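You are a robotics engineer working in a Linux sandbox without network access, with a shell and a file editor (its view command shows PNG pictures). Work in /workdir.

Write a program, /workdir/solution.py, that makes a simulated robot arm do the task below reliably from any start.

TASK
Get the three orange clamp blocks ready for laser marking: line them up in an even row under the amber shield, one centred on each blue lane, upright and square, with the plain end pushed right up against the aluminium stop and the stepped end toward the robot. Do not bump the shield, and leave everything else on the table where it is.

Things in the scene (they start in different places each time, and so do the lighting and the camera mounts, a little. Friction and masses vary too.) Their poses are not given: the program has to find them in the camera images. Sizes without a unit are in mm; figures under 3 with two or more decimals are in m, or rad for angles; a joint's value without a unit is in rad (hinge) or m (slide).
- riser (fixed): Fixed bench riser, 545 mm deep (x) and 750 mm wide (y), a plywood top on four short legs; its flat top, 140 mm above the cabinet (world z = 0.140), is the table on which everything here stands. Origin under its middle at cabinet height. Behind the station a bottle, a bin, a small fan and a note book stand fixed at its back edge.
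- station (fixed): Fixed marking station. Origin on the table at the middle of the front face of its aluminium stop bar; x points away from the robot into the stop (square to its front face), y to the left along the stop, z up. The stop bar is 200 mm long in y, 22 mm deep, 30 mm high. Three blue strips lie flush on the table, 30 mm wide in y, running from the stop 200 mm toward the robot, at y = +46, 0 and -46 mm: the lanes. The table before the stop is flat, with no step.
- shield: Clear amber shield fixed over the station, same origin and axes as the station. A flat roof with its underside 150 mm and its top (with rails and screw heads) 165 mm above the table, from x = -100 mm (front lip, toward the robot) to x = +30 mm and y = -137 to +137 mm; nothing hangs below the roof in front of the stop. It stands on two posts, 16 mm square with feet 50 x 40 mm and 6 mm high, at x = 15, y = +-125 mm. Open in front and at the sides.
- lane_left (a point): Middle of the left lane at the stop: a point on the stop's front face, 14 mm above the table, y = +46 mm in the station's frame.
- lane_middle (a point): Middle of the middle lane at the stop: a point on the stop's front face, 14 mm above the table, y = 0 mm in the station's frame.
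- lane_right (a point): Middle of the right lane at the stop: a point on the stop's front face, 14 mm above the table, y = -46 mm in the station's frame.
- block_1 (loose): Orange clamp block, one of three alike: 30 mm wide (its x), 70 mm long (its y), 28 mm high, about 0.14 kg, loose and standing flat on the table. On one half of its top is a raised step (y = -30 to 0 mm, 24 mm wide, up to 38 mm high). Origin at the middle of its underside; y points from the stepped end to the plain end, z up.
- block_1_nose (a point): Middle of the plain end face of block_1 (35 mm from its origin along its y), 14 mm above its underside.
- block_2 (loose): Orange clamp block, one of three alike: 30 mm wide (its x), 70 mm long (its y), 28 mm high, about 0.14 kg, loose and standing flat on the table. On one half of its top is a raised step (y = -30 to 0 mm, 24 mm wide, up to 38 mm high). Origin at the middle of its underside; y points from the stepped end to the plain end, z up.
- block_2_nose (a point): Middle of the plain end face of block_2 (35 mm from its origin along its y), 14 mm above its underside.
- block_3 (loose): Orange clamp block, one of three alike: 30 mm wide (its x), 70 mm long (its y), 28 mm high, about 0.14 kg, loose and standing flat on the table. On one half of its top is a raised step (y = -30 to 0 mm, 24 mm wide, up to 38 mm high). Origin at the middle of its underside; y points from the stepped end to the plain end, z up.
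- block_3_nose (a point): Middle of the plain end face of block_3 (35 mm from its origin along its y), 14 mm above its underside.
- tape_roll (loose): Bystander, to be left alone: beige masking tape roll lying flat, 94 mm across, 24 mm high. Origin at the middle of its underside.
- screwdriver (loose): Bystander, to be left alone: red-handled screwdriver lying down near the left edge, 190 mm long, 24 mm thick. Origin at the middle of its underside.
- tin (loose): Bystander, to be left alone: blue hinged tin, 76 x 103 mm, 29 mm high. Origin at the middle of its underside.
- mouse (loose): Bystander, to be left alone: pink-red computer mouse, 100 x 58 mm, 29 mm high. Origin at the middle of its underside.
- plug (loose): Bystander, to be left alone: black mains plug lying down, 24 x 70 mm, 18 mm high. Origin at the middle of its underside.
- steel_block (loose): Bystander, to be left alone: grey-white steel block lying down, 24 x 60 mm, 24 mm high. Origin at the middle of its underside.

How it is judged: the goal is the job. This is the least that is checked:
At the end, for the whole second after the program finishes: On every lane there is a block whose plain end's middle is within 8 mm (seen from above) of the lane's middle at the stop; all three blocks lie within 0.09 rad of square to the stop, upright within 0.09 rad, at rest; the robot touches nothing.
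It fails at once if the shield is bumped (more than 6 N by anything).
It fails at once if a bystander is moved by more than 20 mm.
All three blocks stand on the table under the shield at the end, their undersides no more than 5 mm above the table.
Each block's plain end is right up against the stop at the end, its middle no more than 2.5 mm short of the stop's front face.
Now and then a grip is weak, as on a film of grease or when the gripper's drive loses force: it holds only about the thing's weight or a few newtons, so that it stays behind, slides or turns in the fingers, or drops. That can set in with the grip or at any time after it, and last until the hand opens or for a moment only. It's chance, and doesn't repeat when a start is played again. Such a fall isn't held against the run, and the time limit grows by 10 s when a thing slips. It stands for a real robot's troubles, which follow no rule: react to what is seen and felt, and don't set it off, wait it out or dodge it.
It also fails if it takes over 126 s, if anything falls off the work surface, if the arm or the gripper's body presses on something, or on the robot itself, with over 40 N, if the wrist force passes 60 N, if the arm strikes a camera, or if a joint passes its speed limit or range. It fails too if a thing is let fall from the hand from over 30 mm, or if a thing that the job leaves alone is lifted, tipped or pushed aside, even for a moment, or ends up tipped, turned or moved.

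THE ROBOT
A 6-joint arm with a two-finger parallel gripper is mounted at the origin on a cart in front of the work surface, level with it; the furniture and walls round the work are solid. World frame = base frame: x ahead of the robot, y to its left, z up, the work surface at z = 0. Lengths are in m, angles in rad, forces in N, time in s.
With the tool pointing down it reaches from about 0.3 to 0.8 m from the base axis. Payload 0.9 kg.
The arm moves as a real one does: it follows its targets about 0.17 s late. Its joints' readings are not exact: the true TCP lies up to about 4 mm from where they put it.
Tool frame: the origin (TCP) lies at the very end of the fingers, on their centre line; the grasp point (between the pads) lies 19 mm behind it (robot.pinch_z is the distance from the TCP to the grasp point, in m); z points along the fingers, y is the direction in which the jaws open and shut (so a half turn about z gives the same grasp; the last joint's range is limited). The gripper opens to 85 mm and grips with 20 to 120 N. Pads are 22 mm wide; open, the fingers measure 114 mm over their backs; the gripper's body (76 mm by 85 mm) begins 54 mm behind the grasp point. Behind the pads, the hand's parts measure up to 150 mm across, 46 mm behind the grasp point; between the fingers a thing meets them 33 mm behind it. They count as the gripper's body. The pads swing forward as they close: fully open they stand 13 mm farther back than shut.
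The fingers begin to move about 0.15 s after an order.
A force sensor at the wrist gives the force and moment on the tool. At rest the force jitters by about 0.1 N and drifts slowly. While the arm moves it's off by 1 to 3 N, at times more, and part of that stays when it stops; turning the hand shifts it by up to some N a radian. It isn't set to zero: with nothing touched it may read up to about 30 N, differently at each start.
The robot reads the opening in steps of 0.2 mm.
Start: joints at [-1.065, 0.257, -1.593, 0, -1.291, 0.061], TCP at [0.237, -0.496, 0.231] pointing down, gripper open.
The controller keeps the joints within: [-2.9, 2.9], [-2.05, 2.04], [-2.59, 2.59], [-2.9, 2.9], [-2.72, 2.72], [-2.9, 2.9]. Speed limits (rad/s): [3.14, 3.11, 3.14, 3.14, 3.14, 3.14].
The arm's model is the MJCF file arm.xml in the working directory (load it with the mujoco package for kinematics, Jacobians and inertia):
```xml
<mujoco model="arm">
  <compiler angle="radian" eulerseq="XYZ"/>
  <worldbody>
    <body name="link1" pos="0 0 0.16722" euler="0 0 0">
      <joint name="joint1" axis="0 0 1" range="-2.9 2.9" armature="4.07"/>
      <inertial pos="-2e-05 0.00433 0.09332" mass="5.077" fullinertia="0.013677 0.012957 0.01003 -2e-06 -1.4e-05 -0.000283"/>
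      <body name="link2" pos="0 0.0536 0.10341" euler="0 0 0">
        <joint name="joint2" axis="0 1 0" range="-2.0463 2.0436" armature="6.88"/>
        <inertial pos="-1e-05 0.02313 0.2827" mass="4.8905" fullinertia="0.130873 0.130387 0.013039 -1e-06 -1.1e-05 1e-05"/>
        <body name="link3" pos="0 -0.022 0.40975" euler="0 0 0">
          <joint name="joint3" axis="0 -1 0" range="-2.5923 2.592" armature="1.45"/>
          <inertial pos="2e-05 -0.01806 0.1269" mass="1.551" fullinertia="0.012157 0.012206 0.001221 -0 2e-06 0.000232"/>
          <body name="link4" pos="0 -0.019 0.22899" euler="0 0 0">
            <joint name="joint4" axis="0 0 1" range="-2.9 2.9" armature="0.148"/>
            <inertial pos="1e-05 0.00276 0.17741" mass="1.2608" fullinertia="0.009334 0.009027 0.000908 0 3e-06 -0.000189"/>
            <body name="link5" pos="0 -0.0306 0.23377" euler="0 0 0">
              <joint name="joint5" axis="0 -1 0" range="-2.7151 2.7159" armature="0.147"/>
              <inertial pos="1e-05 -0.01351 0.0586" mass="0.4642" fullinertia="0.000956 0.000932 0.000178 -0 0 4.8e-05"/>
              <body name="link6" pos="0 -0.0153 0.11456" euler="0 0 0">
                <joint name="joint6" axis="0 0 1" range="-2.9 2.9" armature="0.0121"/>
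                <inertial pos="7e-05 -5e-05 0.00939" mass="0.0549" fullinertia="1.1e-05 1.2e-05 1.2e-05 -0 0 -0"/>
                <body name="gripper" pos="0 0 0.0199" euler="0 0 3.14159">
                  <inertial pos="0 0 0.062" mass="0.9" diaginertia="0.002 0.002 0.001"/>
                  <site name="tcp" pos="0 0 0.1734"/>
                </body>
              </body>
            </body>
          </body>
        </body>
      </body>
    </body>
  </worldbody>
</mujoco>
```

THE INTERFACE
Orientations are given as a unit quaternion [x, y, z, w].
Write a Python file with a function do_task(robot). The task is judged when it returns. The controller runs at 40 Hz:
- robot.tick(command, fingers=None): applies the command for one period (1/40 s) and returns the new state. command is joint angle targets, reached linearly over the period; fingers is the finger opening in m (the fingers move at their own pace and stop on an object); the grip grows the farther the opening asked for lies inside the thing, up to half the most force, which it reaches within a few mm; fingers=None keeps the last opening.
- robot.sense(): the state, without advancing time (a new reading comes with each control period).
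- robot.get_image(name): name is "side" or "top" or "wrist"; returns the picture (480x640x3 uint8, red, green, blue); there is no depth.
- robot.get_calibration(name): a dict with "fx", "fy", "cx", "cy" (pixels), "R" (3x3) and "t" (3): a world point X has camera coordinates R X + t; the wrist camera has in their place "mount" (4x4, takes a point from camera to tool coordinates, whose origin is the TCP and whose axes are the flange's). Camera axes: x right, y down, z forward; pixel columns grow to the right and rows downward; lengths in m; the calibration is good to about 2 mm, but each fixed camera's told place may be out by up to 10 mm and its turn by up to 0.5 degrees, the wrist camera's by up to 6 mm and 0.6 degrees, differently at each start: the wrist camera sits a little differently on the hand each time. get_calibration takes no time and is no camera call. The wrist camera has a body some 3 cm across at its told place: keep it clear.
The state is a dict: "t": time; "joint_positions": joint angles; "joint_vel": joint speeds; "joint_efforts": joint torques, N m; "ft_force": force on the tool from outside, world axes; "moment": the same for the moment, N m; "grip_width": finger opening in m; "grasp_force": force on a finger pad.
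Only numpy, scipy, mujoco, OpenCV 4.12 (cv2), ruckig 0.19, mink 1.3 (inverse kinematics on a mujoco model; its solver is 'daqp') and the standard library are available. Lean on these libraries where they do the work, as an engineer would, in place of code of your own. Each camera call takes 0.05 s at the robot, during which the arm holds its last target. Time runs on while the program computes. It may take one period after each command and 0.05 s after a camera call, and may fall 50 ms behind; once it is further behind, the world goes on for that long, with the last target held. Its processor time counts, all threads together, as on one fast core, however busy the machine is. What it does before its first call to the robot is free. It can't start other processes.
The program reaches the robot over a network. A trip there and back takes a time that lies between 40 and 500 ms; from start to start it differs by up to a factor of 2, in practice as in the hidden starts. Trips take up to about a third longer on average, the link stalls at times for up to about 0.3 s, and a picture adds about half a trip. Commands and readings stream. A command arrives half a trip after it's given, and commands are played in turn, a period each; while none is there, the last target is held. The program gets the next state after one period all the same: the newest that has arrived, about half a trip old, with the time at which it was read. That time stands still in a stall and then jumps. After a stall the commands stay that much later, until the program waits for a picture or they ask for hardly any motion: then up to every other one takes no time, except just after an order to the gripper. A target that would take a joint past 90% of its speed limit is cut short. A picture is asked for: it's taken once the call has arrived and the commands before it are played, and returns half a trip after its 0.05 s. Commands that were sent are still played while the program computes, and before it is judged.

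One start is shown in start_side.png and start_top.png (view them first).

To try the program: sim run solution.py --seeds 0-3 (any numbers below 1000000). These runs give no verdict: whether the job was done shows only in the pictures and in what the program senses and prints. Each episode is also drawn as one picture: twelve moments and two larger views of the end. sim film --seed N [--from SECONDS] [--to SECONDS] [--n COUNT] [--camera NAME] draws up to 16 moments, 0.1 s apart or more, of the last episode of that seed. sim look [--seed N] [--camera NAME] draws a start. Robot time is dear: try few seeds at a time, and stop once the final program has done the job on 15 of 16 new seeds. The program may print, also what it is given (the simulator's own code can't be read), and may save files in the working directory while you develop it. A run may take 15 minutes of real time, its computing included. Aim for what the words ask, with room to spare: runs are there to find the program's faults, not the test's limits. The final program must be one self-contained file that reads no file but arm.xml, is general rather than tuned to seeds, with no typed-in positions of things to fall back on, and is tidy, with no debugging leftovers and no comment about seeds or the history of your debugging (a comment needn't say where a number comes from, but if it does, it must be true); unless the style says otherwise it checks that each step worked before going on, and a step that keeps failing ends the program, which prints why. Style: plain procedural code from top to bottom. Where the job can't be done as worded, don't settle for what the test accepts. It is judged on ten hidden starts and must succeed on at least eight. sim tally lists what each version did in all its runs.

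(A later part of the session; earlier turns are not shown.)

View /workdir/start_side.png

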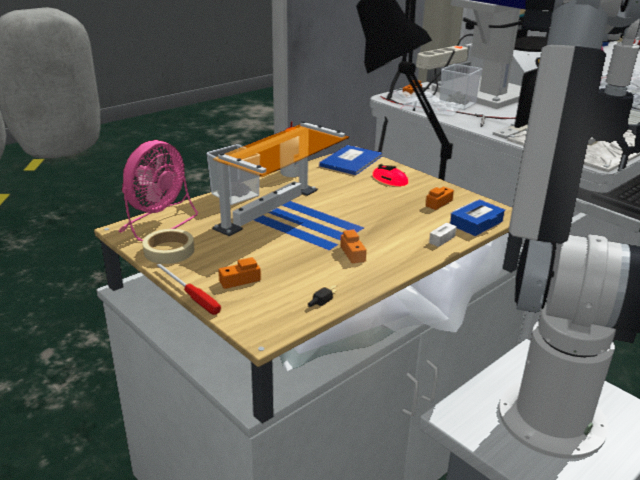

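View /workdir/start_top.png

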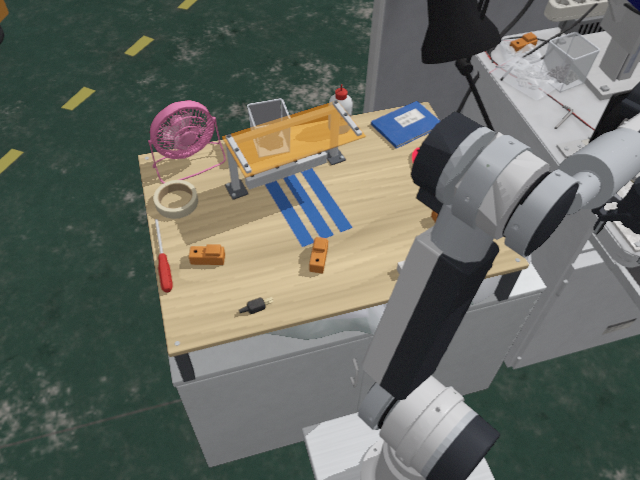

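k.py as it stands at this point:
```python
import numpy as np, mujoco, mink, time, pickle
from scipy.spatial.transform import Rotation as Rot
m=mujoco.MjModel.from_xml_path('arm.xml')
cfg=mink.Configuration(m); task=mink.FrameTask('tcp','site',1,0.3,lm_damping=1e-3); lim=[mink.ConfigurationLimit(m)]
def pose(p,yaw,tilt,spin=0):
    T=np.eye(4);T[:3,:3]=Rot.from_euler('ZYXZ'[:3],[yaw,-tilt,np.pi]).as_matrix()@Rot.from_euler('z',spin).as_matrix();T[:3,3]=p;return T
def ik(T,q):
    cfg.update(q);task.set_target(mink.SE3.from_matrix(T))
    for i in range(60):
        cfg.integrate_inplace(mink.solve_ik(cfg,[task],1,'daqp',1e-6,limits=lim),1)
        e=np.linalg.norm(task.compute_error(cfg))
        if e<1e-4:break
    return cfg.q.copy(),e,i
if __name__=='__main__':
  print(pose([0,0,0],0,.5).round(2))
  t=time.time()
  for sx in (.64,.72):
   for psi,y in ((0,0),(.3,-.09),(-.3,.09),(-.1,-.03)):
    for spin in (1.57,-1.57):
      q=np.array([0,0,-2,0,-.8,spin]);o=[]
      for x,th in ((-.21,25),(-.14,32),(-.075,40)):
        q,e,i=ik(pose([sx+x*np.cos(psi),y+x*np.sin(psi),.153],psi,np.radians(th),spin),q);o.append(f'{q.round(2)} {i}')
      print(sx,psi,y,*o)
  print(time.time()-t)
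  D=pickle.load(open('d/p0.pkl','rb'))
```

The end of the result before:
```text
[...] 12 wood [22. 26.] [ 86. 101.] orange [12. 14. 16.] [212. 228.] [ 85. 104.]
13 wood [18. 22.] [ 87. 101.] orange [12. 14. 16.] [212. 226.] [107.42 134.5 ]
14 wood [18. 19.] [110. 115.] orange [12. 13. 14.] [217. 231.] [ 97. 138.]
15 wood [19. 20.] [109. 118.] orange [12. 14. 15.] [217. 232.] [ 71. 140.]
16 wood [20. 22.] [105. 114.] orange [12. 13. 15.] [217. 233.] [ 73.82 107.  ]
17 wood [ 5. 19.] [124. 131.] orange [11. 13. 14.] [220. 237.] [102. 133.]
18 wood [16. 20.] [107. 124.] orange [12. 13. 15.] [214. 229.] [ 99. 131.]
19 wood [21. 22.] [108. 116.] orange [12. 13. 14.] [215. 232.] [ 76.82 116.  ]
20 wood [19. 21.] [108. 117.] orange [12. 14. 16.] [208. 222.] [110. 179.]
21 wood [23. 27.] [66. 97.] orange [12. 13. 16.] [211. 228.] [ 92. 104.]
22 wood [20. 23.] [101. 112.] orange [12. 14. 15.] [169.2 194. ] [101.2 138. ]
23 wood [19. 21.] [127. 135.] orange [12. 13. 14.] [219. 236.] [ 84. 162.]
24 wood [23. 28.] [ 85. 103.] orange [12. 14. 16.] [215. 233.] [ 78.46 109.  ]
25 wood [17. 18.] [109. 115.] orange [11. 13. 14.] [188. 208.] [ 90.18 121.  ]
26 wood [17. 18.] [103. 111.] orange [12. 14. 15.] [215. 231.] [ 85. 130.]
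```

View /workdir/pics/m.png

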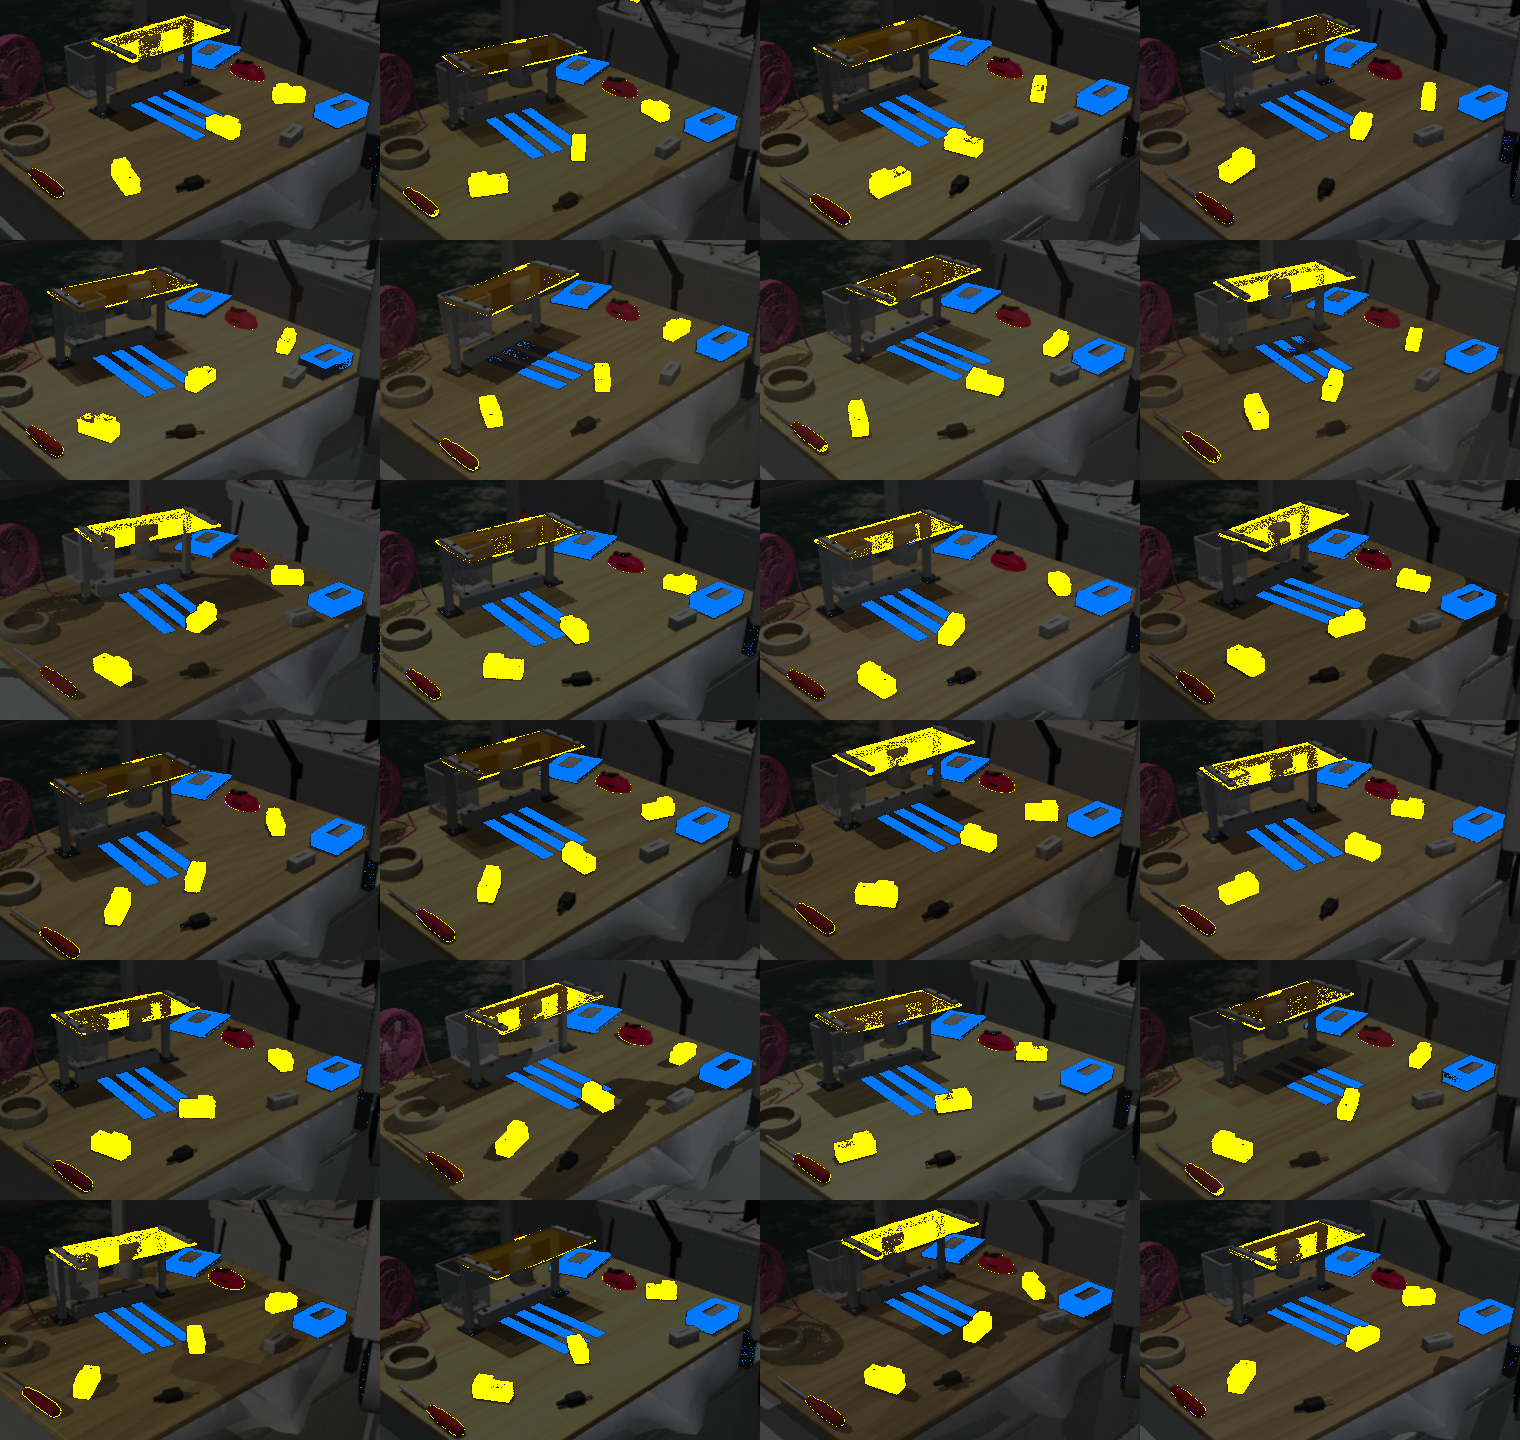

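```bash
cd /workdir; python - <<'E'
import pickle,numpy as np
L,I=pickle.load(open('d/p1.pkl','rb'))
k=[i for i,l in enumerate(L) if l[1]==0.0][0]
print([(j-k,round(L[j][2]['grip_width'],4)) for j in range(k+8,k+60,3)])
E
cat > solution.py <<'E'
"""Line up three clamp blocks on their lanes, against the stop under the shield.

Each block is picked with the hand leaning back, set down on its lane in front of the shield, and
pushed home with the shut fingers. A block whose plain end faces the robot is first set down
crosswise and picked again from its other end. Block and lanes are measured in the same wrist
picture, so that errors of the camera mount and of the arm cancel.

A thing's pose is [x, y, z, yaw, pitch]; a block's own x axis here points to its plain end.
A hand pose is [x, y, z, heading, tilt, spin]: the fingers point along the heading, tilted forward
from straight down, and spin turns the hand about them (at 0 the camera is ahead of the fingers).
"""
from itertools import product
from types import SimpleNamespace

import cv2
import mink
import mujoco
import numpy as np
from ruckig import InputParameter, Ruckig, Synchronization, Trajectory
from scipy.optimize import least_squares
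from scipy.spatial.transform import Rotation

PERIOD = 1 / 40
TABLE = 0.140
REACH = (0.30, 0.80)

LANE_YS = (0.046, 0.0, -0.046)
HALF_LENGTH = 0.035
BLOCK = [np.array(list(product((-0.035, 0.035), (-0.015, 0.015), (0.0, 0.028)))),
         np.array(list(product((-0.030, 0.0), (-0.012, 0.012), (0.028, 0.038))))]
HOLE = np.array([0.023, 0.0, 0.028])    # dark hole in the top of a block's plain half
LANES = [np.array(list(product((-0.200, 0.0), (y - 0.015, y + 0.015), (0.0,)))) for y in LANE_YS]
ROOF = np.array(list(product((-0.100, 0.030), (-0.137, 0.137), (0.150, 0.165))))

# Spheres (x, y, z, radius) round the hand in the tool frame: knuckles, body, wrist.
HAND_SPHERES = ([(0, side * 0.066, -0.065, 0.014) for side in (-1, 1)]
                + [(0, side * 0.056, -0.090, 0.016) for side in (-1, 1)]
                + [(0, 0, -z, 0.045) for z in np.arange(0.09, 0.29, 0.02)]
                + [(0, 0, -0.308, 0.10)])
CAMERA_RADIUS = 0.022
FINGER_THICKNESS = 0.0145
FINGER_FREE_ROWS = 300                  # the fingers show only below this row of a wrist picture
SHIELD_MARGIN = 0.012

GRIP_TILTS = np.radians([25, 35])
MAX_HEADING = np.radians(95)            # off the outward direction, so the wrist never leans outward
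CROSSWISE = np.radians(80)
GRIP_HEIGHT = 0.010
HOVER_HEIGHT = 0.085
LOW_LIFT, HIGH_LIFT = 0.014, 0.045
GRIP_ORDER = 0.027
RELEASE_OPENING = 0.044
LANE_SPOT_X, TURN_SPOT_X, STANDOFF_X = -0.160, -0.190, -0.260

PUSH_TILTS = np.radians([32, 40])       # at the start and at the stop
PUSH_HEIGHT = 0.0125
PUSH_LEAD = 0.006                       # the pushing edge lies this far ahead of the TCP
CONTACT_FORCE = 7.0
MAX_OFFSET, MAX_SKEW, MAX_GAP = 0.004, 0.05, 0.0015

FAST, CARRY, NEAR, PUSH = 0.35, 0.20, 0.12, 0.06
MAX_PICKS = 6


class StepFailed(Exception):
    """A step of the job cannot be completed."""


# ---------------------------------------------------------------- geometry

def wrap(angle):
    return (angle + np.pi) % (2 * np.pi) - np.pi


def direction(yaw):
    return np.array([np.cos(yaw), np.sin(yaw), 0.0])


def bearing(point):
    return np.arctan2(point[1], point[0])


def to_world(pose, points):
    return Rotation.from_euler('ZY', pose[3:5]).apply(points) + pose[:3]


def to_local(pose, points):
    return Rotation.from_euler('ZY', pose[3:5]).apply(points - pose[:3], inverse=True)


def tool_frame(hand):
    frame = np.eye(4)
    frame[:3, :3] = Rotation.from_euler('ZYZ', [hand[3], np.pi - hand[4], np.pi + hand[5]]).as_matrix()
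    frame[:3, 3] = hand[:3]
    return frame


def shifted(hand, offset):
    return np.r_[hand[:3] + offset, hand[3:]]


def station_hand(station, x, y, height, tilt, spin=0.0):
    """Hand pose facing the stop, at (x, y) of the station's frame and a height over the table."""
    return np.r_[to_world(station, [x, y, 0.0])[:2], TABLE + height, station[3], tilt, spin]


def shield_clearance(job, hand):
    frame = tool_frame(hand)
    centres = job.spheres[:, :3] @ frame[:3, :3].T + frame[:3, 3]
    centres = to_local(job.station, centres)
    nearest = np.clip(centres, ROOF.min(axis=0), ROOF.max(axis=0))
    return np.min(np.linalg.norm(centres - nearest, axis=1) - job.spheres[:, 3])


def clears_shield(job, start, goal):
    return all(shield_clearance(job, hand) > SHIELD_MARGIN for hand in np.linspace(start, goal, 17)[1:])


def lane_error(station, block, lane_y):
    """Gap to the stop and offset from the lane of the block's plain end, and the block's skew."""
    nose = to_local(station, to_world(block, [HALF_LENGTH, 0.0, 0.0]))
    return -nose[0], nose[1] - lane_y, wrap(block[3] - station[3])


# ---------------------------------------------------------------- motion

def forward_kinematics(job, joints):
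    job.arm.update(joints)
    return job.arm.get_transform_frame_to_world('tcp', 'site').as_matrix()


def inverse_kinematics(job, hand, joints):
    """Joint angles for a hand pose, searched from `joints`; None if it is out of reach."""
    job.arm.update(joints)
    job.tcp_task.set_target(mink.SE3.from_matrix(tool_frame(hand)))
    for _ in range(30):
        step = mink.solve_ik(job.arm, [job.tcp_task], 1.0, 'daqp', damping=1e-8, limits=job.limits)
        job.arm.integrate_inplace(step, 1.0)
        if np.linalg.norm(job.tcp_task.compute_error(job.arm)) < 1e-4:
            return job.arm.q
    return None


def tick(job, fingers=None):
    """Send the present joint targets for one period; note where a held block goes missing."""
    job.state = job.robot.tick(job.joints, fingers)
    if job.holding and job.state['grip_width'] < GRIP_ORDER + 0.001 and job.state['grasp_force'] < 1.0:
        job.holding = False
        job.lost_at = forward_kinematics(job, job.state['joint_positions'])[:3, 3]


def hold(job, seconds, fingers=None):
    for _ in range(round(seconds / PERIOD)):
        tick(job, fingers)


def step_to(job, hand, fingers=None):
    joints = inverse_kinematics(job, hand, job.joints)
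    if joints is None:
        raise StepFailed(f'the arm cannot reach {np.round(hand, 3)}')
    job.hand, job.joints = hand, joints
    tick(job, fingers)


def move(job, goal, speed, fingers=None):
    """Move the hand along a straight line, refusing one that comes near the shield."""
    if not clears_shield(job, job.hand, goal):
        raise StepFailed(f'the way to {np.round(goal, 3)} passes too near the shield')
    plan = InputParameter(6)
    plan.current_position, plan.target_position = list(job.hand), list(goal)
    plan.max_velocity = [speed] * 3 + [1.9, 0.8, 2.2]
    plan.max_acceleration = [0.8] * 3 + [4.5, 3.0, 7.0]
    plan.max_jerk = [8.0] * 3 + [40.0, 30.0, 60.0]
    plan.synchronization = Synchronization.Phase
    path = Trajectory(6)
    Ruckig(6).calculate(plan, path)
    for t in np.arange(PERIOD, path.duration + PERIOD, PERIOD):
        step_to(job, np.array(path.at_time(min(t, path.duration))[0]), fingers)


def route(job, goal):
    """Waypoints to the goal: straight, or drawn back toward the robot if the shield is in the way."""
    if clears_shield(job, job.hand, goal):
        return [goal]
    detour = []
    for hand in (job.hand, goal):
        back = max(0.0, to_local(job.station, hand[:3])[0] - STANDOFF_X)
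        detour.append(shifted(hand, -back * direction(job.station[3])))
    return detour + [goal]


def travel(job, goal, fingers=None):
    """Go to a pose above the things on the table, rising first if the hand is among them."""
    if job.hand[2] < TABLE + 0.05:
        rise = TABLE + 0.055 - job.hand[2]
        move(job, shifted(job.hand, -rise * np.tan(job.hand[4]) * direction(job.hand[3]) + [0, 0, rise]), FAST)
    for waypoint in route(job, goal):
        move(job, waypoint, FAST, fingers)


# ---------------------------------------------------------------- vision

def take_picture(job, camera='wrist'):
    """A picture with its colour masks and its projection matrix."""
    if camera == 'wrist':
        hold(job, 0.3)
    image = job.robot.get_image(camera)
    job.state = job.robot.sense()
    lens = job.robot.get_calibration(camera)
    if camera == 'wrist':
        extrinsics = np.linalg.inv(forward_kinematics(job, job.state['joint_positions']) @ job.mount)[:3]
    else:
        extrinsics = np.c_[lens['R'], lens['t']]
    intrinsics = np.array([[lens['fx'], 0, lens['cx']], [0, lens['fy'], lens['cy']], [0, 0, 1]])
    return colour_masks(image, intrinsics @ extrinsics)


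def colour_masks(image, projection):
    smooth = cv2.GaussianBlur(image, (3, 3), 0.6)
    hue, saturation, value = cv2.split(cv2.cvtColor(smooth, cv2.COLOR_RGB2HSV).astype(np.int16))
    red, green, blue = cv2.split(smooth.astype(np.int16))
    dark = value < 36
    orange = (hue >= 6) & (hue <= 24) & (saturation + 6 * (17 - hue) > 150) & ~dark
    orange = cv2.morphologyEx(orange.astype(np.uint8), cv2.MORPH_OPEN, np.ones((3, 3))) > 0
    return SimpleNamespace(projection=projection, value=value, dark=dark, orange=orange,
                           blue=(blue - red > 5 + blue // 12) & (blue > green),
                           wood=(hue >= 10) & (hue <= 35) & (saturation > 30) & ~dark)


def project(view, points):
    pixels = points @ view.projection[:, :3].T + view.projection[:, 3]
    return pixels[..., :2] / pixels[..., 2:]


def plane_to_image(view, z):
    p = view.projection
    return np.c_[p[:, 0], p[:, 1], p[:, 2] * z + p[:, 3]]


def back_project(view, pixels, z):
    points = np.c_[pixels, np.ones(len(pixels))] @ np.linalg.inv(plane_to_image(view, z)).T
    return points[:, :2] / points[:, 2:]


def sample(mask, pixels):
    """Values of a mask at an array of pixel positions (rows x columns x 2)."""
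    return cv2.remap(mask.astype(np.float32), pixels.astype(np.float32), None, cv2.INTER_LINEAR,
                     borderMode=cv2.BORDER_REPLICATE)


def silhouette(view, parts, pose):
    mask = np.zeros(view.dark.shape, np.uint8)
    for part in parts:
        corners = np.round(16 * project(view, to_world(pose, part))).astype(np.int32)
        cv2.fillConvexPoly(mask, cv2.convexHull(corners), 1, shift=4)
    return mask


def outline(view, parts, pose):
    """Model points along the silhouette inside the picture, and their outward normals in it."""
    corners = [project(view, to_world(pose, part)).astype(np.float32) for part in parts]
    points, normals = [], []
    for part, pixels in zip(parts, corners):
        hull = cv2.convexHull(pixels, returnPoints=False).ravel()
        for a, b in zip(hull, np.roll(hull, -1)):
            length = np.linalg.norm(part[b] - part[a])
            shares = np.arange(0.004, length - 0.003, 0.003) / length
            du, dv = pixels[b] - pixels[a]
            points += [part[a] + share * (part[b] - part[a]) for share in shares]
            normals += [np.array([dv, -du]) / np.hypot(du, dv)] * len(shares)
    points, normals = np.array(points), np.array(normals)
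    outside = project(view, to_world(pose, points)) + 2 * normals
    keep = np.all((outside > 4) & (outside < np.array(view.dark.shape[::-1]) - 5), axis=1)
    keep &= sample(silhouette(view, parts, pose), outside[None])[0] < 0.5
    return points[keep], normals[keep]


def fit_outline(view, mask, hidden, parts, guess, slack, searches):
    """Fit a model's silhouette to the edges of a colour mask, ignoring edges against `hidden`.

    `slack` is how far each pose value may be off (0 fixes it); `searches` are the distances in
    pixels to look for edges at each pass. Returns the pose and the share of the outline matched.
    """
    mask = cv2.GaussianBlur(mask.astype(np.float32), (5, 5), 0.8)
    change = np.zeros(5)
    for search in searches:
        pose = guess + change * slack
        points, normals = outline(view, parts, pose)
        if len(points) < 12:
            return guess, 0.0
        pixels = project(view, to_world(pose, points))
        steps = np.arange(-search, search + 1.0)
        profile = sample(mask, pixels[:, None] + steps[:, None] * normals[:, None]) - 0.5
        leaving = (profile[:, :-1] >= 0) & (profile[:, 1:] < 0)
        index = np.argmin(np.where(leaving, np.abs(steps[:-1] + 0.5), np.inf), axis=1)
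        rows = np.arange(len(points))
        inner, outer = profile[rows, index], profile[rows, index + 1]
        edges = pixels + (steps[index] + inner / np.maximum(inner - outer, 1e-3))[:, None] * normals
        found = leaving[rows, index] & (sample(hidden, (edges + 3 * normals)[None])[0] < 0.5)
        if found.sum() < 12:
            return guess, 0.0

        def misses(change):
            moved = project(view, to_world(guess + change * slack, points[found]))
            return np.r_[np.sum((moved - edges[found]) * normals[found], axis=1), change]

        result = least_squares(misses, change, loss='cauchy', f_scale=search / 4, ftol=1e-3, max_nfev=10)
        change = result.x
    return guess + change * slack, np.sum(np.abs(result.fun[:-5]) < 2.0) / len(points)


def fit_lanes(view, guess, height_slack=0.01):
    return fit_outline(view, view.blue, view.dark | view.orange, LANES, guess,
                       np.array([0.01, 0.01, height_slack, 0.03, 0.0]), (24, 10, 4))


def fit_block(view, guess, height_slack=0.0, pitch_slack=0.0, searches=(24, 12, 6, 4)):
    return fit_outline(view, view.orange, view.dark, BLOCK, guess,
                       np.array([0.01, 0.01, height_slack, 0.2, pitch_slack]), searches)


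def search_lanes(view):
    """Rough station pose: the best match of the lane pattern in the picture seen from above."""
    cell, size, half = 0.002, (300, 400), 70
    grid = np.array([[cell, 0, REACH[0]], [0, cell, -0.4], [0, 0, 1]])
    votes = np.where(view.blue, 1, np.where(view.dark | view.orange, 0, -1)).astype(np.float32)
    votes = cv2.warpPerspective(votes, plane_to_image(view, TABLE) @ grid, size, flags=cv2.WARP_INVERSE_MAP)
    x, y = np.meshgrid(*[np.arange(-half, half + 1) * cell] * 2)
    on_lane = (np.abs(x) < 0.1) & (np.min([np.abs(y - lane_y) for lane_y in LANE_YS], axis=0) < 0.015)
    pattern = np.where(on_lane, 1, np.where((np.abs(x) < 0.115) & (np.abs(y) < 0.077), -1, 0))
    matches = []
    for yaw in np.arange(-0.7, 0.71, 0.05):
        turn = cv2.getRotationMatrix2D((half, half), -np.degrees(yaw), 1.0)
        turned = cv2.warpAffine(pattern.astype(np.float32), turn, pattern.shape)
        _, score, _, corner = cv2.minMaxLoc(cv2.matchTemplate(votes, turned, cv2.TM_CCORR))
        matches.append((score, yaw, corner))
    _, yaw, corner = max(matches)
    centre = grid @ [corner[0] + half, corner[1] + half, 1]
    return np.r_[np.r_[centre[:2], TABLE] + 0.1 * direction(yaw), yaw, 0.0]


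def hole_brightness(view, block):
    """Brightness where the block's hole should be, as a share of that of the top face round it."""
    spots = HOLE + np.array([[0, 0, 0], [0, 0.009, 0], [0, -0.009, 0], [-0.010, 0, 0]])
    values = sample(view.value, project(view, to_world(block, spots))[None])[0]
    return values[0] / max(np.median(values[1:]), 1.0)


def search_blocks(view, station):
    """Poses of the blocks that stand within reach, found as orange patches of the right shape."""
    roof = cv2.dilate(silhouette(view, [ROOF], station), np.ones((21, 21))) if view_is_over_roof(view) else 0
    count, labels, stats, centres = cv2.connectedComponentsWithStats((view.orange & (roof == 0)).astype(np.uint8))
    blocks = []
    for label in range(1, count):
        spot = np.r_[back_project(view, centres[[label]], TABLE + 0.017)[0], TABLE]
        if stats[label, cv2.CC_STAT_AREA] < 150 or not REACH[0] < np.hypot(*spot[:2]) < REACH[1]:
            continue
        patch = (labels == label).astype(np.uint8)

        def overlap(pose):
            model = silhouette(view, BLOCK, pose)
            return cv2.countNonZero(model & patch) / cv2.countNonZero(model | patch)

        rough = max((np.r_[spot, yaw, 0.0] for yaw in np.arange(0, 2 * np.pi, np.pi / 12)), key=overlap)
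        if overlap(rough) < 0.55:
            continue
        search = np.sqrt(stats[label, cv2.CC_STAT_AREA]) / 8
        both_ways = [fit_block(view, rough + [0, 0, 0, flip, 0], searches=(round(search) + 2, 4, 3))[0]
                     for flip in (0.0, np.pi)]
        block = max(both_ways, key=lambda pose: overlap(pose) - 0.1 * hole_brightness(view, pose))
        if overlap(block) > 0.7:
            blocks.append(block)
    return blocks


def view_is_over_roof(view):
    return -np.linalg.solve(view.projection[:, :3], view.projection[:, 3])[2] > TABLE + 0.25


def find_clutter(view, station):
    """Table points in a wrist picture that are covered by something other than a block or a lane."""
    known = cv2.dilate(silhouette(view, LANES, station), np.ones((45, 45))) * view.blue
    known = (known | view.wood).astype(np.uint8)
    for contour in cv2.findContours(view.orange.astype(np.uint8), cv2.RETR_EXTERNAL, cv2.CHAIN_APPROX_SIMPLE)[0]:
        cv2.fillConvexPoly(known, cv2.convexHull(contour), 1)
    clutter = cv2.morphologyEx(1 - known, cv2.MORPH_OPEN, np.ones((7, 7)))
    rows, columns = np.nonzero(clutter[:FINGER_FREE_ROWS:4, ::4])
    return back_project(view, 4.0 * np.c_[columns, rows], TABLE)


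# ---------------------------------------------------------------- steps of the job

def survey(job):
    """Find the station and the three blocks in a fixed camera's picture."""
    for camera in ('side', 'top', 'side'):
        view = take_picture(job, camera)
        job.station, matched = fit_lanes(view, search_lanes(view), height_slack=0.0)
        blocks = search_blocks(view, job.station)
        if matched > 0.4 and len(blocks) == 3:
            return blocks
    raise StepFailed(f'found {len(blocks)} blocks and {matched:.0%} of the lanes\' outline')


def locate_station(job):
    """Measure the station with the wrist camera, from above the near end of the lanes."""
    move(job, shifted(job.hand, [0, 0, max(0.0, TABLE + 0.14 - job.hand[2])]), FAST)
    travel(job, station_hand(job.station, -0.25, 0.0, 0.15, GRIP_TILTS[0]))
    for _ in range(3):
        view = take_picture(job)
        station, matched = fit_lanes(view, search_lanes(view))
        if matched > 0.5 and np.linalg.norm(station[:2] - job.station[:2]) < 0.04:
            job.station = np.r_[station[:2], TABLE, station[3:]]
            job.clutter = find_clutter(view, station)
            return
    raise StepFailed('the wrist camera does not find the lanes where the fixed camera saw them')


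def measure_lanes(job, view):
    """The station as this wrist picture shows it; its z is the table's apparent height."""
    station, matched = fit_lanes(view, job.station)
    if matched < 0.25:
        raise StepFailed('the lanes are not visible in the wrist picture')
    return station


def choose_push_spin(job):
    """Turn the camera to the side that leaves the wrist's last joint the most room while pushing."""
    def last_joint(spin):
        joints, worst = job.joints, 0.0
        for lane_y, (x, tilt) in product(LANE_YS, zip((-0.22, -0.076), PUSH_TILTS)):
            joints = inverse_kinematics(job, station_hand(job.station, x, lane_y, PUSH_HEIGHT, tilt, spin), joints)
            if joints is None:
                return np.inf
            worst = max(worst, abs(joints[5]))
        return worst

    return min((np.pi / 2, -np.pi / 2), key=last_joint)


def plan_grip(job, block):
    """Hand poses for gripping the block and for hovering over it, with the wrist leaning inward."""
    heading = wrap(block[3] - bearing(block))
    if abs(heading) > MAX_HEADING:
        heading = wrap(heading + np.pi)
    heading += bearing(block)
    for tilt in GRIP_TILTS:
        grip = np.r_[block[:2], TABLE + GRIP_HEIGHT, heading, tilt, 0.0]
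        for back in (0.0, 0.02, 0.04):
            hover = shifted(grip, -0.04 * direction(heading) - back * direction(job.station[3]))
            hover[2] = TABLE + HOVER_HEIGHT
            if min(shield_clearance(job, hand) for hand in (grip, hover)) > SHIELD_MARGIN + 0.005:
                return grip, hover
    raise StepFailed('a block lies too far under the shield to be gripped')


def inspect_block(job, guess):
    """Hover over the place where a block should be and measure it; returns its pose and the view."""
    for camera in ('side', 'top', None):
        travel(job, plan_grip(job, guess)[1], fingers=0.06)
        view = take_picture(job)
        for block in sorted(search_blocks(view, job.station), key=lambda b: np.linalg.norm(b[:2] - guess[:2])):
            if is_loose(job, block) and hole_brightness(view, block) < 0.6:
                return fit_block(view, block, height_slack=0.004, searches=(8, 4))[0], view
        if camera:
            seen = [b for b in search_blocks(take_picture(job, camera), job.station) if is_loose(job, b)]
            guess = min(seen, key=lambda b: np.linalg.norm(b[:2] - guess[:2]), default=guess)
    raise StepFailed('no upright block is to be seen where one was expected')


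def is_loose(job, block):
    """Whether a block is neither at the stop nor one of those that wait for their turn."""
    return (np.linalg.norm(to_local(job.station, block[:3])[:2]) > 0.085
            and all(np.linalg.norm(block[:2] - other[:2]) > 0.04 for other in job.waiting))


def grip_block(job, block, clutter):
    """Reach down, opened as wide as the things nearby allow, and grip; True if the block is held."""
    grip, hover = plan_grip(job, block)
    nearby = to_local(block, np.c_[clutter, np.full(len(clutter), TABLE)])
    room = np.min(np.abs(nearby[np.abs(nearby[:, 0]) < 0.03, 1]), initial=1.0)
    opening = np.clip(2 * (room - FINGER_THICKNESS - 0.008), 0.040, 0.060)
    above = shifted(grip, -0.015 * direction(grip[3]) + [0, 0, 0.04])
    if abs(grip[3] - job.hand[3]) > 0.5:
        travel(job, hover)
    move(job, above, FAST, opening)
    move(job, grip, NEAR)
    hold(job, 0.1)
    widths = []
    for _ in range(round(2.5 / PERIOD)):
        tick(job, GRIP_ORDER)
        widths.append(job.state['grip_width'])
        if widths[-1] < 0.033 and len(widths) > 6 and widths[-6] - widths[-1] < 0.0003:
            break
    job.holding = GRIP_ORDER + 0.001 < widths[-1] < 0.033
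    return job.holding


def release(job):
    job.holding = False
    hold(job, 0.4, RELEASE_OPENING)


def lift_height(job, waypoints, clutter):
    """Carry a block just off the table if nothing stands near its way, otherwise over everything."""
    corners = [job.hand] + waypoints
    way = np.vstack([np.linspace(a[:2], b[:2], 20) for a, b in zip(corners, corners[1:])])
    room = [np.min(np.linalg.norm(things[:, None] - way, axis=2), initial=1.0)
            for things in (clutter, np.reshape(job.waiting, (-1, 5))[:, :2])]
    return LOW_LIFT if room[0] > 0.045 and room[1] > 0.09 else HIGH_LIFT


def carry_block(job, block, clutter, spot, yaw):
    """Carry the held block to a spot (x, y) and yaw of the station's frame and set it down there.

    Returns the block's pose as last known, and whether it was set down as intended.
    """
    turn = wrap(job.station[3] + yaw - block[3])
    heading = wrap(job.hand[3] + turn)
    goal = np.r_[to_world(job.station, [*spot, 0.0])[:2], job.hand[2], heading, job.hand[4:]]
    lift = lift_height(job, route(job, goal), clutter)
    move(job, shifted(job.hand, [0, 0, lift]), NEAR)
    for waypoint in route(job, shifted(goal, [0, 0, lift])):
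        move(job, waypoint, CARRY)
    if lift > LOW_LIFT:
        hold(job, 0.7)
        if job.holding:
            move(job, shifted(goal, [0, 0, LOW_LIFT]), NEAR)
    view = take_picture(job)
    tick(job)
    expected = np.r_[goal[:2], TABLE + LOW_LIFT, block[3] + turn, 0.0]
    if not job.holding:
        print('the block slipped out of the fingers')
        return np.r_[job.lost_at[:2], TABLE, expected[3:]], False

    station = measure_lanes(job, view)
    held, matched = fit_block(view, expected, height_slack=0.01, pitch_slack=0.1)
    if matched < 0.6 or abs(held[4]) > 0.15:
        print('the block shifted in the fingers')
        release(job)
        return np.r_[expected[:2], TABLE, expected[3:]], False
    across = direction(heading + np.pi / 2)
    correction = (to_world(station, [*spot, 0.0]) - held[:3]) @ across * across
    underside = to_world(held, BLOCK[0])[:, 2].min() - station[2]
    correction[2] = -np.clip(underside - 0.001, 0.0, LOW_LIFT - 0.001)
    goal = shifted(job.hand, correction)
    goal[3] += wrap(station[3] + yaw - held[3])
    move(job, goal, PUSH)
    hold(job, 0.1)
    release(job)

    # A held block lies midway between the pads, which shows the camera's sideways mounting error.
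    job.mount[1, 3] += (held[:3] - expected[:3]) @ across
    return np.r_[job.hand[:2] + (held[:3] - expected[:3])[:2] - (held[:3] - expected[:3]) @ across * across[:2],
                 TABLE, job.station[3] + yaw, 0.0], True


def measure_on_lane(job, x, lane_y):
    """Measure the lanes and the block expected at (x, lane_y); the block is None if it is not there."""
    view = take_picture(job)
    station = measure_lanes(job, view)
    block, matched = fit_block(view, np.r_[to_world(station, [x, lane_y, 0.0]), station[3], 0.0])
    return station, block if matched > 0.25 else None


def press_to_stop(job, ahead, gap):
    """Close the last gap at a creep until the stop is felt; True if it is."""
    free_force = job.state['ft_force']
    limit = job.hand[:3] @ ahead + gap + 0.005
    move(job, shifted(job.hand, max(0.0, gap - 0.002) * ahead), PUSH)
    for _ in range(round(6.0 / PERIOD)):
        if (free_force - job.state['ft_force']) @ ahead > CONTACT_FORCE:
            return True
        # The readings come late and the arm is stiff, so the target may lead them only a little.
        reached = forward_kinematics(job, job.state['joint_positions'])[:3, 3] @ ahead
        target = job.hand[:3] @ ahead
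        step = 0.003 * PERIOD if target < min(reached + 0.0015, limit) else 0.0
        step_to(job, shifted(job.hand, step * ahead))
    return False


def push_block(job, block, lane_y):
    """Push a block that stands on its lane up to the stop.

    Returns None when that is done, or the block's pose if it has to be picked again.
    """
    ahead = direction(job.station[3])
    behind = np.r_[block[:2], TABLE + PUSH_HEIGHT, job.hand[3:]]
    behind = shifted(behind, -(HALF_LENGTH + 0.028) * ahead)
    move(job, behind, CARRY)
    move(job, np.r_[behind[:4], PUSH_TILTS[0], job.push_spin], CARRY, fingers=0.0)
    station, seen = measure_on_lane(job, to_local(job.station, block[:3])[0], lane_y)
    if seen is None:
        return block
    gap, offset, skew = lane_error(station, seen, lane_y)
    print(f'  set down: {offset * 1000:+.1f} mm off the lane, skew {skew:+.3f} rad')
    if abs(offset) > MAX_OFFSET or abs(skew) > 2 * MAX_SKEW:
        return np.r_[seen[:2], TABLE, seen[3:]]

    gap = 0.012
    ahead = direction(station[3])
    run = -to_local(station, job.hand[:3])[0] - 2 * HALF_LENGTH - PUSH_LEAD - gap
    goal = shifted(job.hand, run * ahead - offset * direction(station[3] + np.pi / 2))
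    move(job, np.r_[goal[:3], station[3], PUSH_TILTS[1], job.push_spin], PUSH)
    felt, back = False, 0.0
    for _ in range(4):
        station, seen = measure_on_lane(job, -HALF_LENGTH - gap, lane_y)
        if seen is None:
            raise StepFailed('the block is not on its lane after the push')
        gap, offset, skew = lane_error(station, seen, lane_y)
        print(f'  gap {gap * 1000:.1f} mm, {offset * 1000:+.1f} mm off the lane, skew {skew:+.3f} rad')
        if felt and gap < MAX_GAP:
            break
        felt, back = press_to_stop(job, ahead, gap + back), 0.005
        move(job, shifted(job.hand, -back * ahead), PUSH)
        gap = 0.0
    else:
        raise StepFailed('the block does not come up against the stop')
    move(job, shifted(job.hand, -0.11 * ahead + [0, 0, 0.045]), FAST)
    if abs(offset) > MAX_OFFSET or abs(skew) > MAX_SKEW:
        print('  this block is at the stop but not as true as it should be')
    return None


def deliver_block(job, block, lane_y):
    """Bring one block to the stop on the given lane, picking it again as often as needed."""
    for _ in range(MAX_PICKS):
        block, view = inspect_block(job, block)
        clutter = np.vstack([job.clutter, find_clutter(view, job.station)])
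        if not grip_block(job, block, clutter):
            print('the grip missed the block')
            release(job)
        elif abs(wrap(block[3] - job.hand[3])) > np.pi / 2:
            spot = (TURN_SPOT_X, 0.0)
            outward = bearing(to_world(job.station, [*spot, 0.0]))
            side = np.sign(wrap(block[3] - outward))
            block, _ = carry_block(job, block, clutter, spot, outward + side * CROSSWISE - job.station[3])
        else:
            block, on_lane = carry_block(job, block, clutter, (LANE_SPOT_X, lane_y), 0.0)
            if on_lane:
                block = push_block(job, block, lane_y)
                if block is None:
                    return
    raise StepFailed(f'a block is still not on its lane after {MAX_PICKS} picks')


def start_job(robot):
    model = mujoco.MjModel.from_xml_path('arm.xml')
    job = SimpleNamespace(robot=robot, arm=mink.Configuration(model), limits=[mink.ConfigurationLimit(model)],
                          tcp_task=mink.FrameTask('tcp', 'site', 1.0, 0.3, lm_damping=0.1),
                          holding=False, lost_at=None, state=robot.sense(),
                          mount=np.array(robot.get_calibration('wrist')['mount']))
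    job.spheres = np.array(HAND_SPHERES + [(*job.mount[:3, 3], CAMERA_RADIUS)])
    job.joints = np.array(job.state['joint_positions'])
    frame = forward_kinematics(job, job.joints)
    job.hand = np.r_[frame[:3, 3], bearing(frame[:3, 0]), 0.0, 0.0]
    return job


def do_task(robot):
    job = start_job(robot)
    try:
        blocks = survey(job)
        locate_station(job)
        job.push_spin = choose_push_spin(job)
        # Nearest block first, to clear the lanes; farthest lane from the camera first, to keep its view.
        mouth = to_world(job.station, [TURN_SPOT_X, 0.0, 0.0])
        job.waiting = sorted(blocks, key=lambda block: np.linalg.norm(block[:3] - mouth))
        for lane_y in sorted(LANE_YS, reverse=bool(job.push_spin > 0)):
            print(f'lane at y = {lane_y * 1000:+.0f} mm, t = {job.state["t"]:.1f} s')
            deliver_block(job, job.waiting.pop(0), lane_y)
        print(f'all three blocks are at the stop, t = {job.state["t"]:.1f} s')
    except StepFailed as reason:
        print(f'stopped: {reason}')
    hold(job, 0.3)
E
cat > t1.py <<'E'
import pickle,numpy as np,cv2,time
import solution as S
from k import pose
print(np.abs(S.tool_frame([0,0,0,.3,.4,.5])-pose([0,0,0],.3,.4,.5)).max())
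L,I=pickle.load(open('d/p1.pkl','rb'))
out=[]
np.set_printoptions(precision=4,suppress=True)
for n,im,T,c in I:
    K=np.array([[c['fx'],0,c['cx']],[0,c['fy'],c['cy']],[0,0,1]])
    E=np.linalg.inv(T@c['mount'])[:3] if n=='wrist' else np.c_[c['R'],c['t']]
    t=time.process_time();v=S.colour_masks(im,K@E);t1=time.process_time()
    r=S.search_lanes(v) if len(out)<3 else st0;t2=time.process_time();st,m=S.fit_lanes(v,r,.01 if n=='wrist' else 0);t3=time.process_time()
    if len(out)==1: st0=st
    B=S.search_blocks(v,st);t4=time.process_time()
    print(n,r,st,round(m,2),np.diff([t,t1,t2,t3,t4]))
    o=im[:,:,::-1].copy()
    for parts,p in [(S.LANES,st)]+[(S.BLOCK,b) for b in B]:
        pts,nn=S.outline(v,parts,p)
        if len(pts):
          for u,w in zip(S.project(v,S.to_world(p,pts)),nn): cv2.line(o,tuple(u.round().astype(int)),tuple((u+3*w).round().astype(int)),(0,255,0))
    for b in B: print('   ',b,S.hole_brightness(v,b),S.fit_block(v,b,.004,searches=(8,4)))
    if n=='wrist':
        cl=S.find_clutter(v,st)
        for u in S.project(v,np.c_[cl,np.full(len(cl),.14)]): cv2.circle(o,tuple(u.round().astype(int)),1,(255,0,255))
    out.append(o)
cv2.imwrite('pics/m.png',np.vstack([np.hstack(out[k:k+3]) for k in (0,3,6)]))
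E
python t1.py
```

View /workdir/pics/m.png

```text
[(8, 0.0855), (11, 0.0855), (14, 0.0855), (17, 0.0829), (20, 0.0722), (23, 0.0627), (26, 0.0527), (29, 0.0426), (32, 0.0348), (35, 0.0203), (38, 0.0059), (41, 0.0002), (44, 0.0), (47, 0.0), (50, 0.0), (53, 0.0), (56, 0.0), (59, 0.0)]
1.6653345369377348e-16
side [0.682  0.0459 0.14   0.2    0.    ] [0.6823 0.0446 0.14   0.1804 0.    ] 0.97 [0.0193 0.0618 0.0227 0.1036]
    [ 0.4637 -0.2317  0.14    0.2802  0.    ] 0.6369917 (array([ 0.4908, -0.2694,  0.1177,  0.2817,  0.    ]), np.float64(1.0))
    [ 0.4492 -0.0333  0.14    5.9385  0.    ] 0.5290676 (array([ 0.4622, -0.0482,  0.1291,  5.9575,  0.    ]), np.float64(1.0))
    [0.4477 0.2396 0.14   5.7019 0.    ] 0.37751603 (array([0.4536, 0.235 , 0.1351, 5.7049, 0.    ]), np.float64(1.0))
wrist [0.682  0.0519 0.14   0.2    0.    ] [0.6856 0.0508 0.1418 0.1875 0.    ] 1.0 [0.0069 0.0619 0.0199 0.0711]
    [ 0.4698 -0.2319  0.14    0.2546  0.    ] 0.23773232 (array([ 0.4681, -0.2365,  0.132 ,  0.2522,  0.    ]), np.float64(1.0))
    [ 0.4519 -0.0292  0.14    6.0157  0.    ] 0.30182716 (array([ 0.4508, -0.0297,  0.1323,  6.0006,  0.    ]), np.float64(1.0))
top [0.676  0.0599 0.14   0.2    0.    ] [0.6768 0.0574 0.14   0.1791 0.    ] 0.93 [0.0075 0.0587 0.0202 0.0686]
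    [ 0.445  -0.0211  0.14    5.9472  0.    ] 0.5938322 (array([ 0.4913, -0.0397,  0.0716,  5.9864,  0.    ]), np.float64(1.0))
    [0.445  0.2508 0.14   5.8084 0.    ] 0.6686422 (array([0.5051, 0.2508, 0.0532, 5.7147, 0.    ]), np.float64(1.0))
wrist [0.6856 0.0508 0.1418 0.1875 0.    ] [0.6908 0.0525 0.1421 0.1878 0.    ] 1.0 [0.0048 0.     0.0203 0.037 ]
    [0.4542 0.2469 0.14   5.7206 0.    ] 0.1485224 (array([0.454 , 0.2475, 0.134 , 5.7209, 0.    ]), np.float64(0.8888888888888888))
wrist [0.6856 0.0508 0.1418 0.1875 0.    ] [0.6869 0.0517 0.1416 0.1888 0.    ] 0.99 [0.0078 0.     0.0199 0.0768]
    [ 0.4717 -0.23    0.14    6.5903  0.    ] 0.20228702 (array([ 0.4724, -0.2329,  0.1369,  6.5386,  0.    ]), np.float64(0.8571428571428571))
    [ 0.4542 -0.0283  0.14    6.0071  0.    ] 0.20384295 (array([ 0.4554, -0.0282,  0.1334,  6.0032,  0.    ]), np.float64(0.8888888888888888))
wrist [0.6856 0.0508 0.1418 0.1875 0.    ] [0.6854 0.0505 0.1414 0.1887 0.    ] 1.0 [0.0041 0.     0.0189 0.0335]
    [ 0.4591 -0.0316  0.14    6.0078  0.    ] 1.0046729 (array([ 0.4588, -0.0324,  0.1335,  6.    ,  0.    ]), np.float64(0.4166666666666667))
wrist [0.6856 0.0508 0.1418 0.1875 0.    ] [0.6843 0.0442 0.1413 0.1873 0.    ] 0.97 [0.0061 0.     0.0239 0.0396]
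wrist [0.6856 0.0508 0.1418 0.1875 0.    ] [0.6853 0.0448 0.141  0.1854 0.    ] 0.8 [0.0054 0.     0.0245 0.0013]
side [0.6856 0.0508 0.1418 0.1875 0.    ] [0.6798 0.0471 0.1418 0.1826 0.    ] 0.86 [0.0075 0.     0.0208 0.1032]
    [ 0.4637 -0.2315  0.14    0.2806  0.    ] 0.65541905 (array([ 0.4942, -0.2741,  0.1148,  0.2798,  0.    ]), np.float64(1.0))
    [ 0.4493 -0.0333  0.14    5.9358  0.    ] 0.5589729 (array([ 0.4687, -0.0557,  0.1236,  5.9628,  0.    ]), np.float64(1.0))
    [0.4477 0.2396 0.14   5.7024 0.    ] 0.39635196 (array([0.462 , 0.2284, 0.1279, 5.7112, 0.    ]), np.float64(1.0))
```

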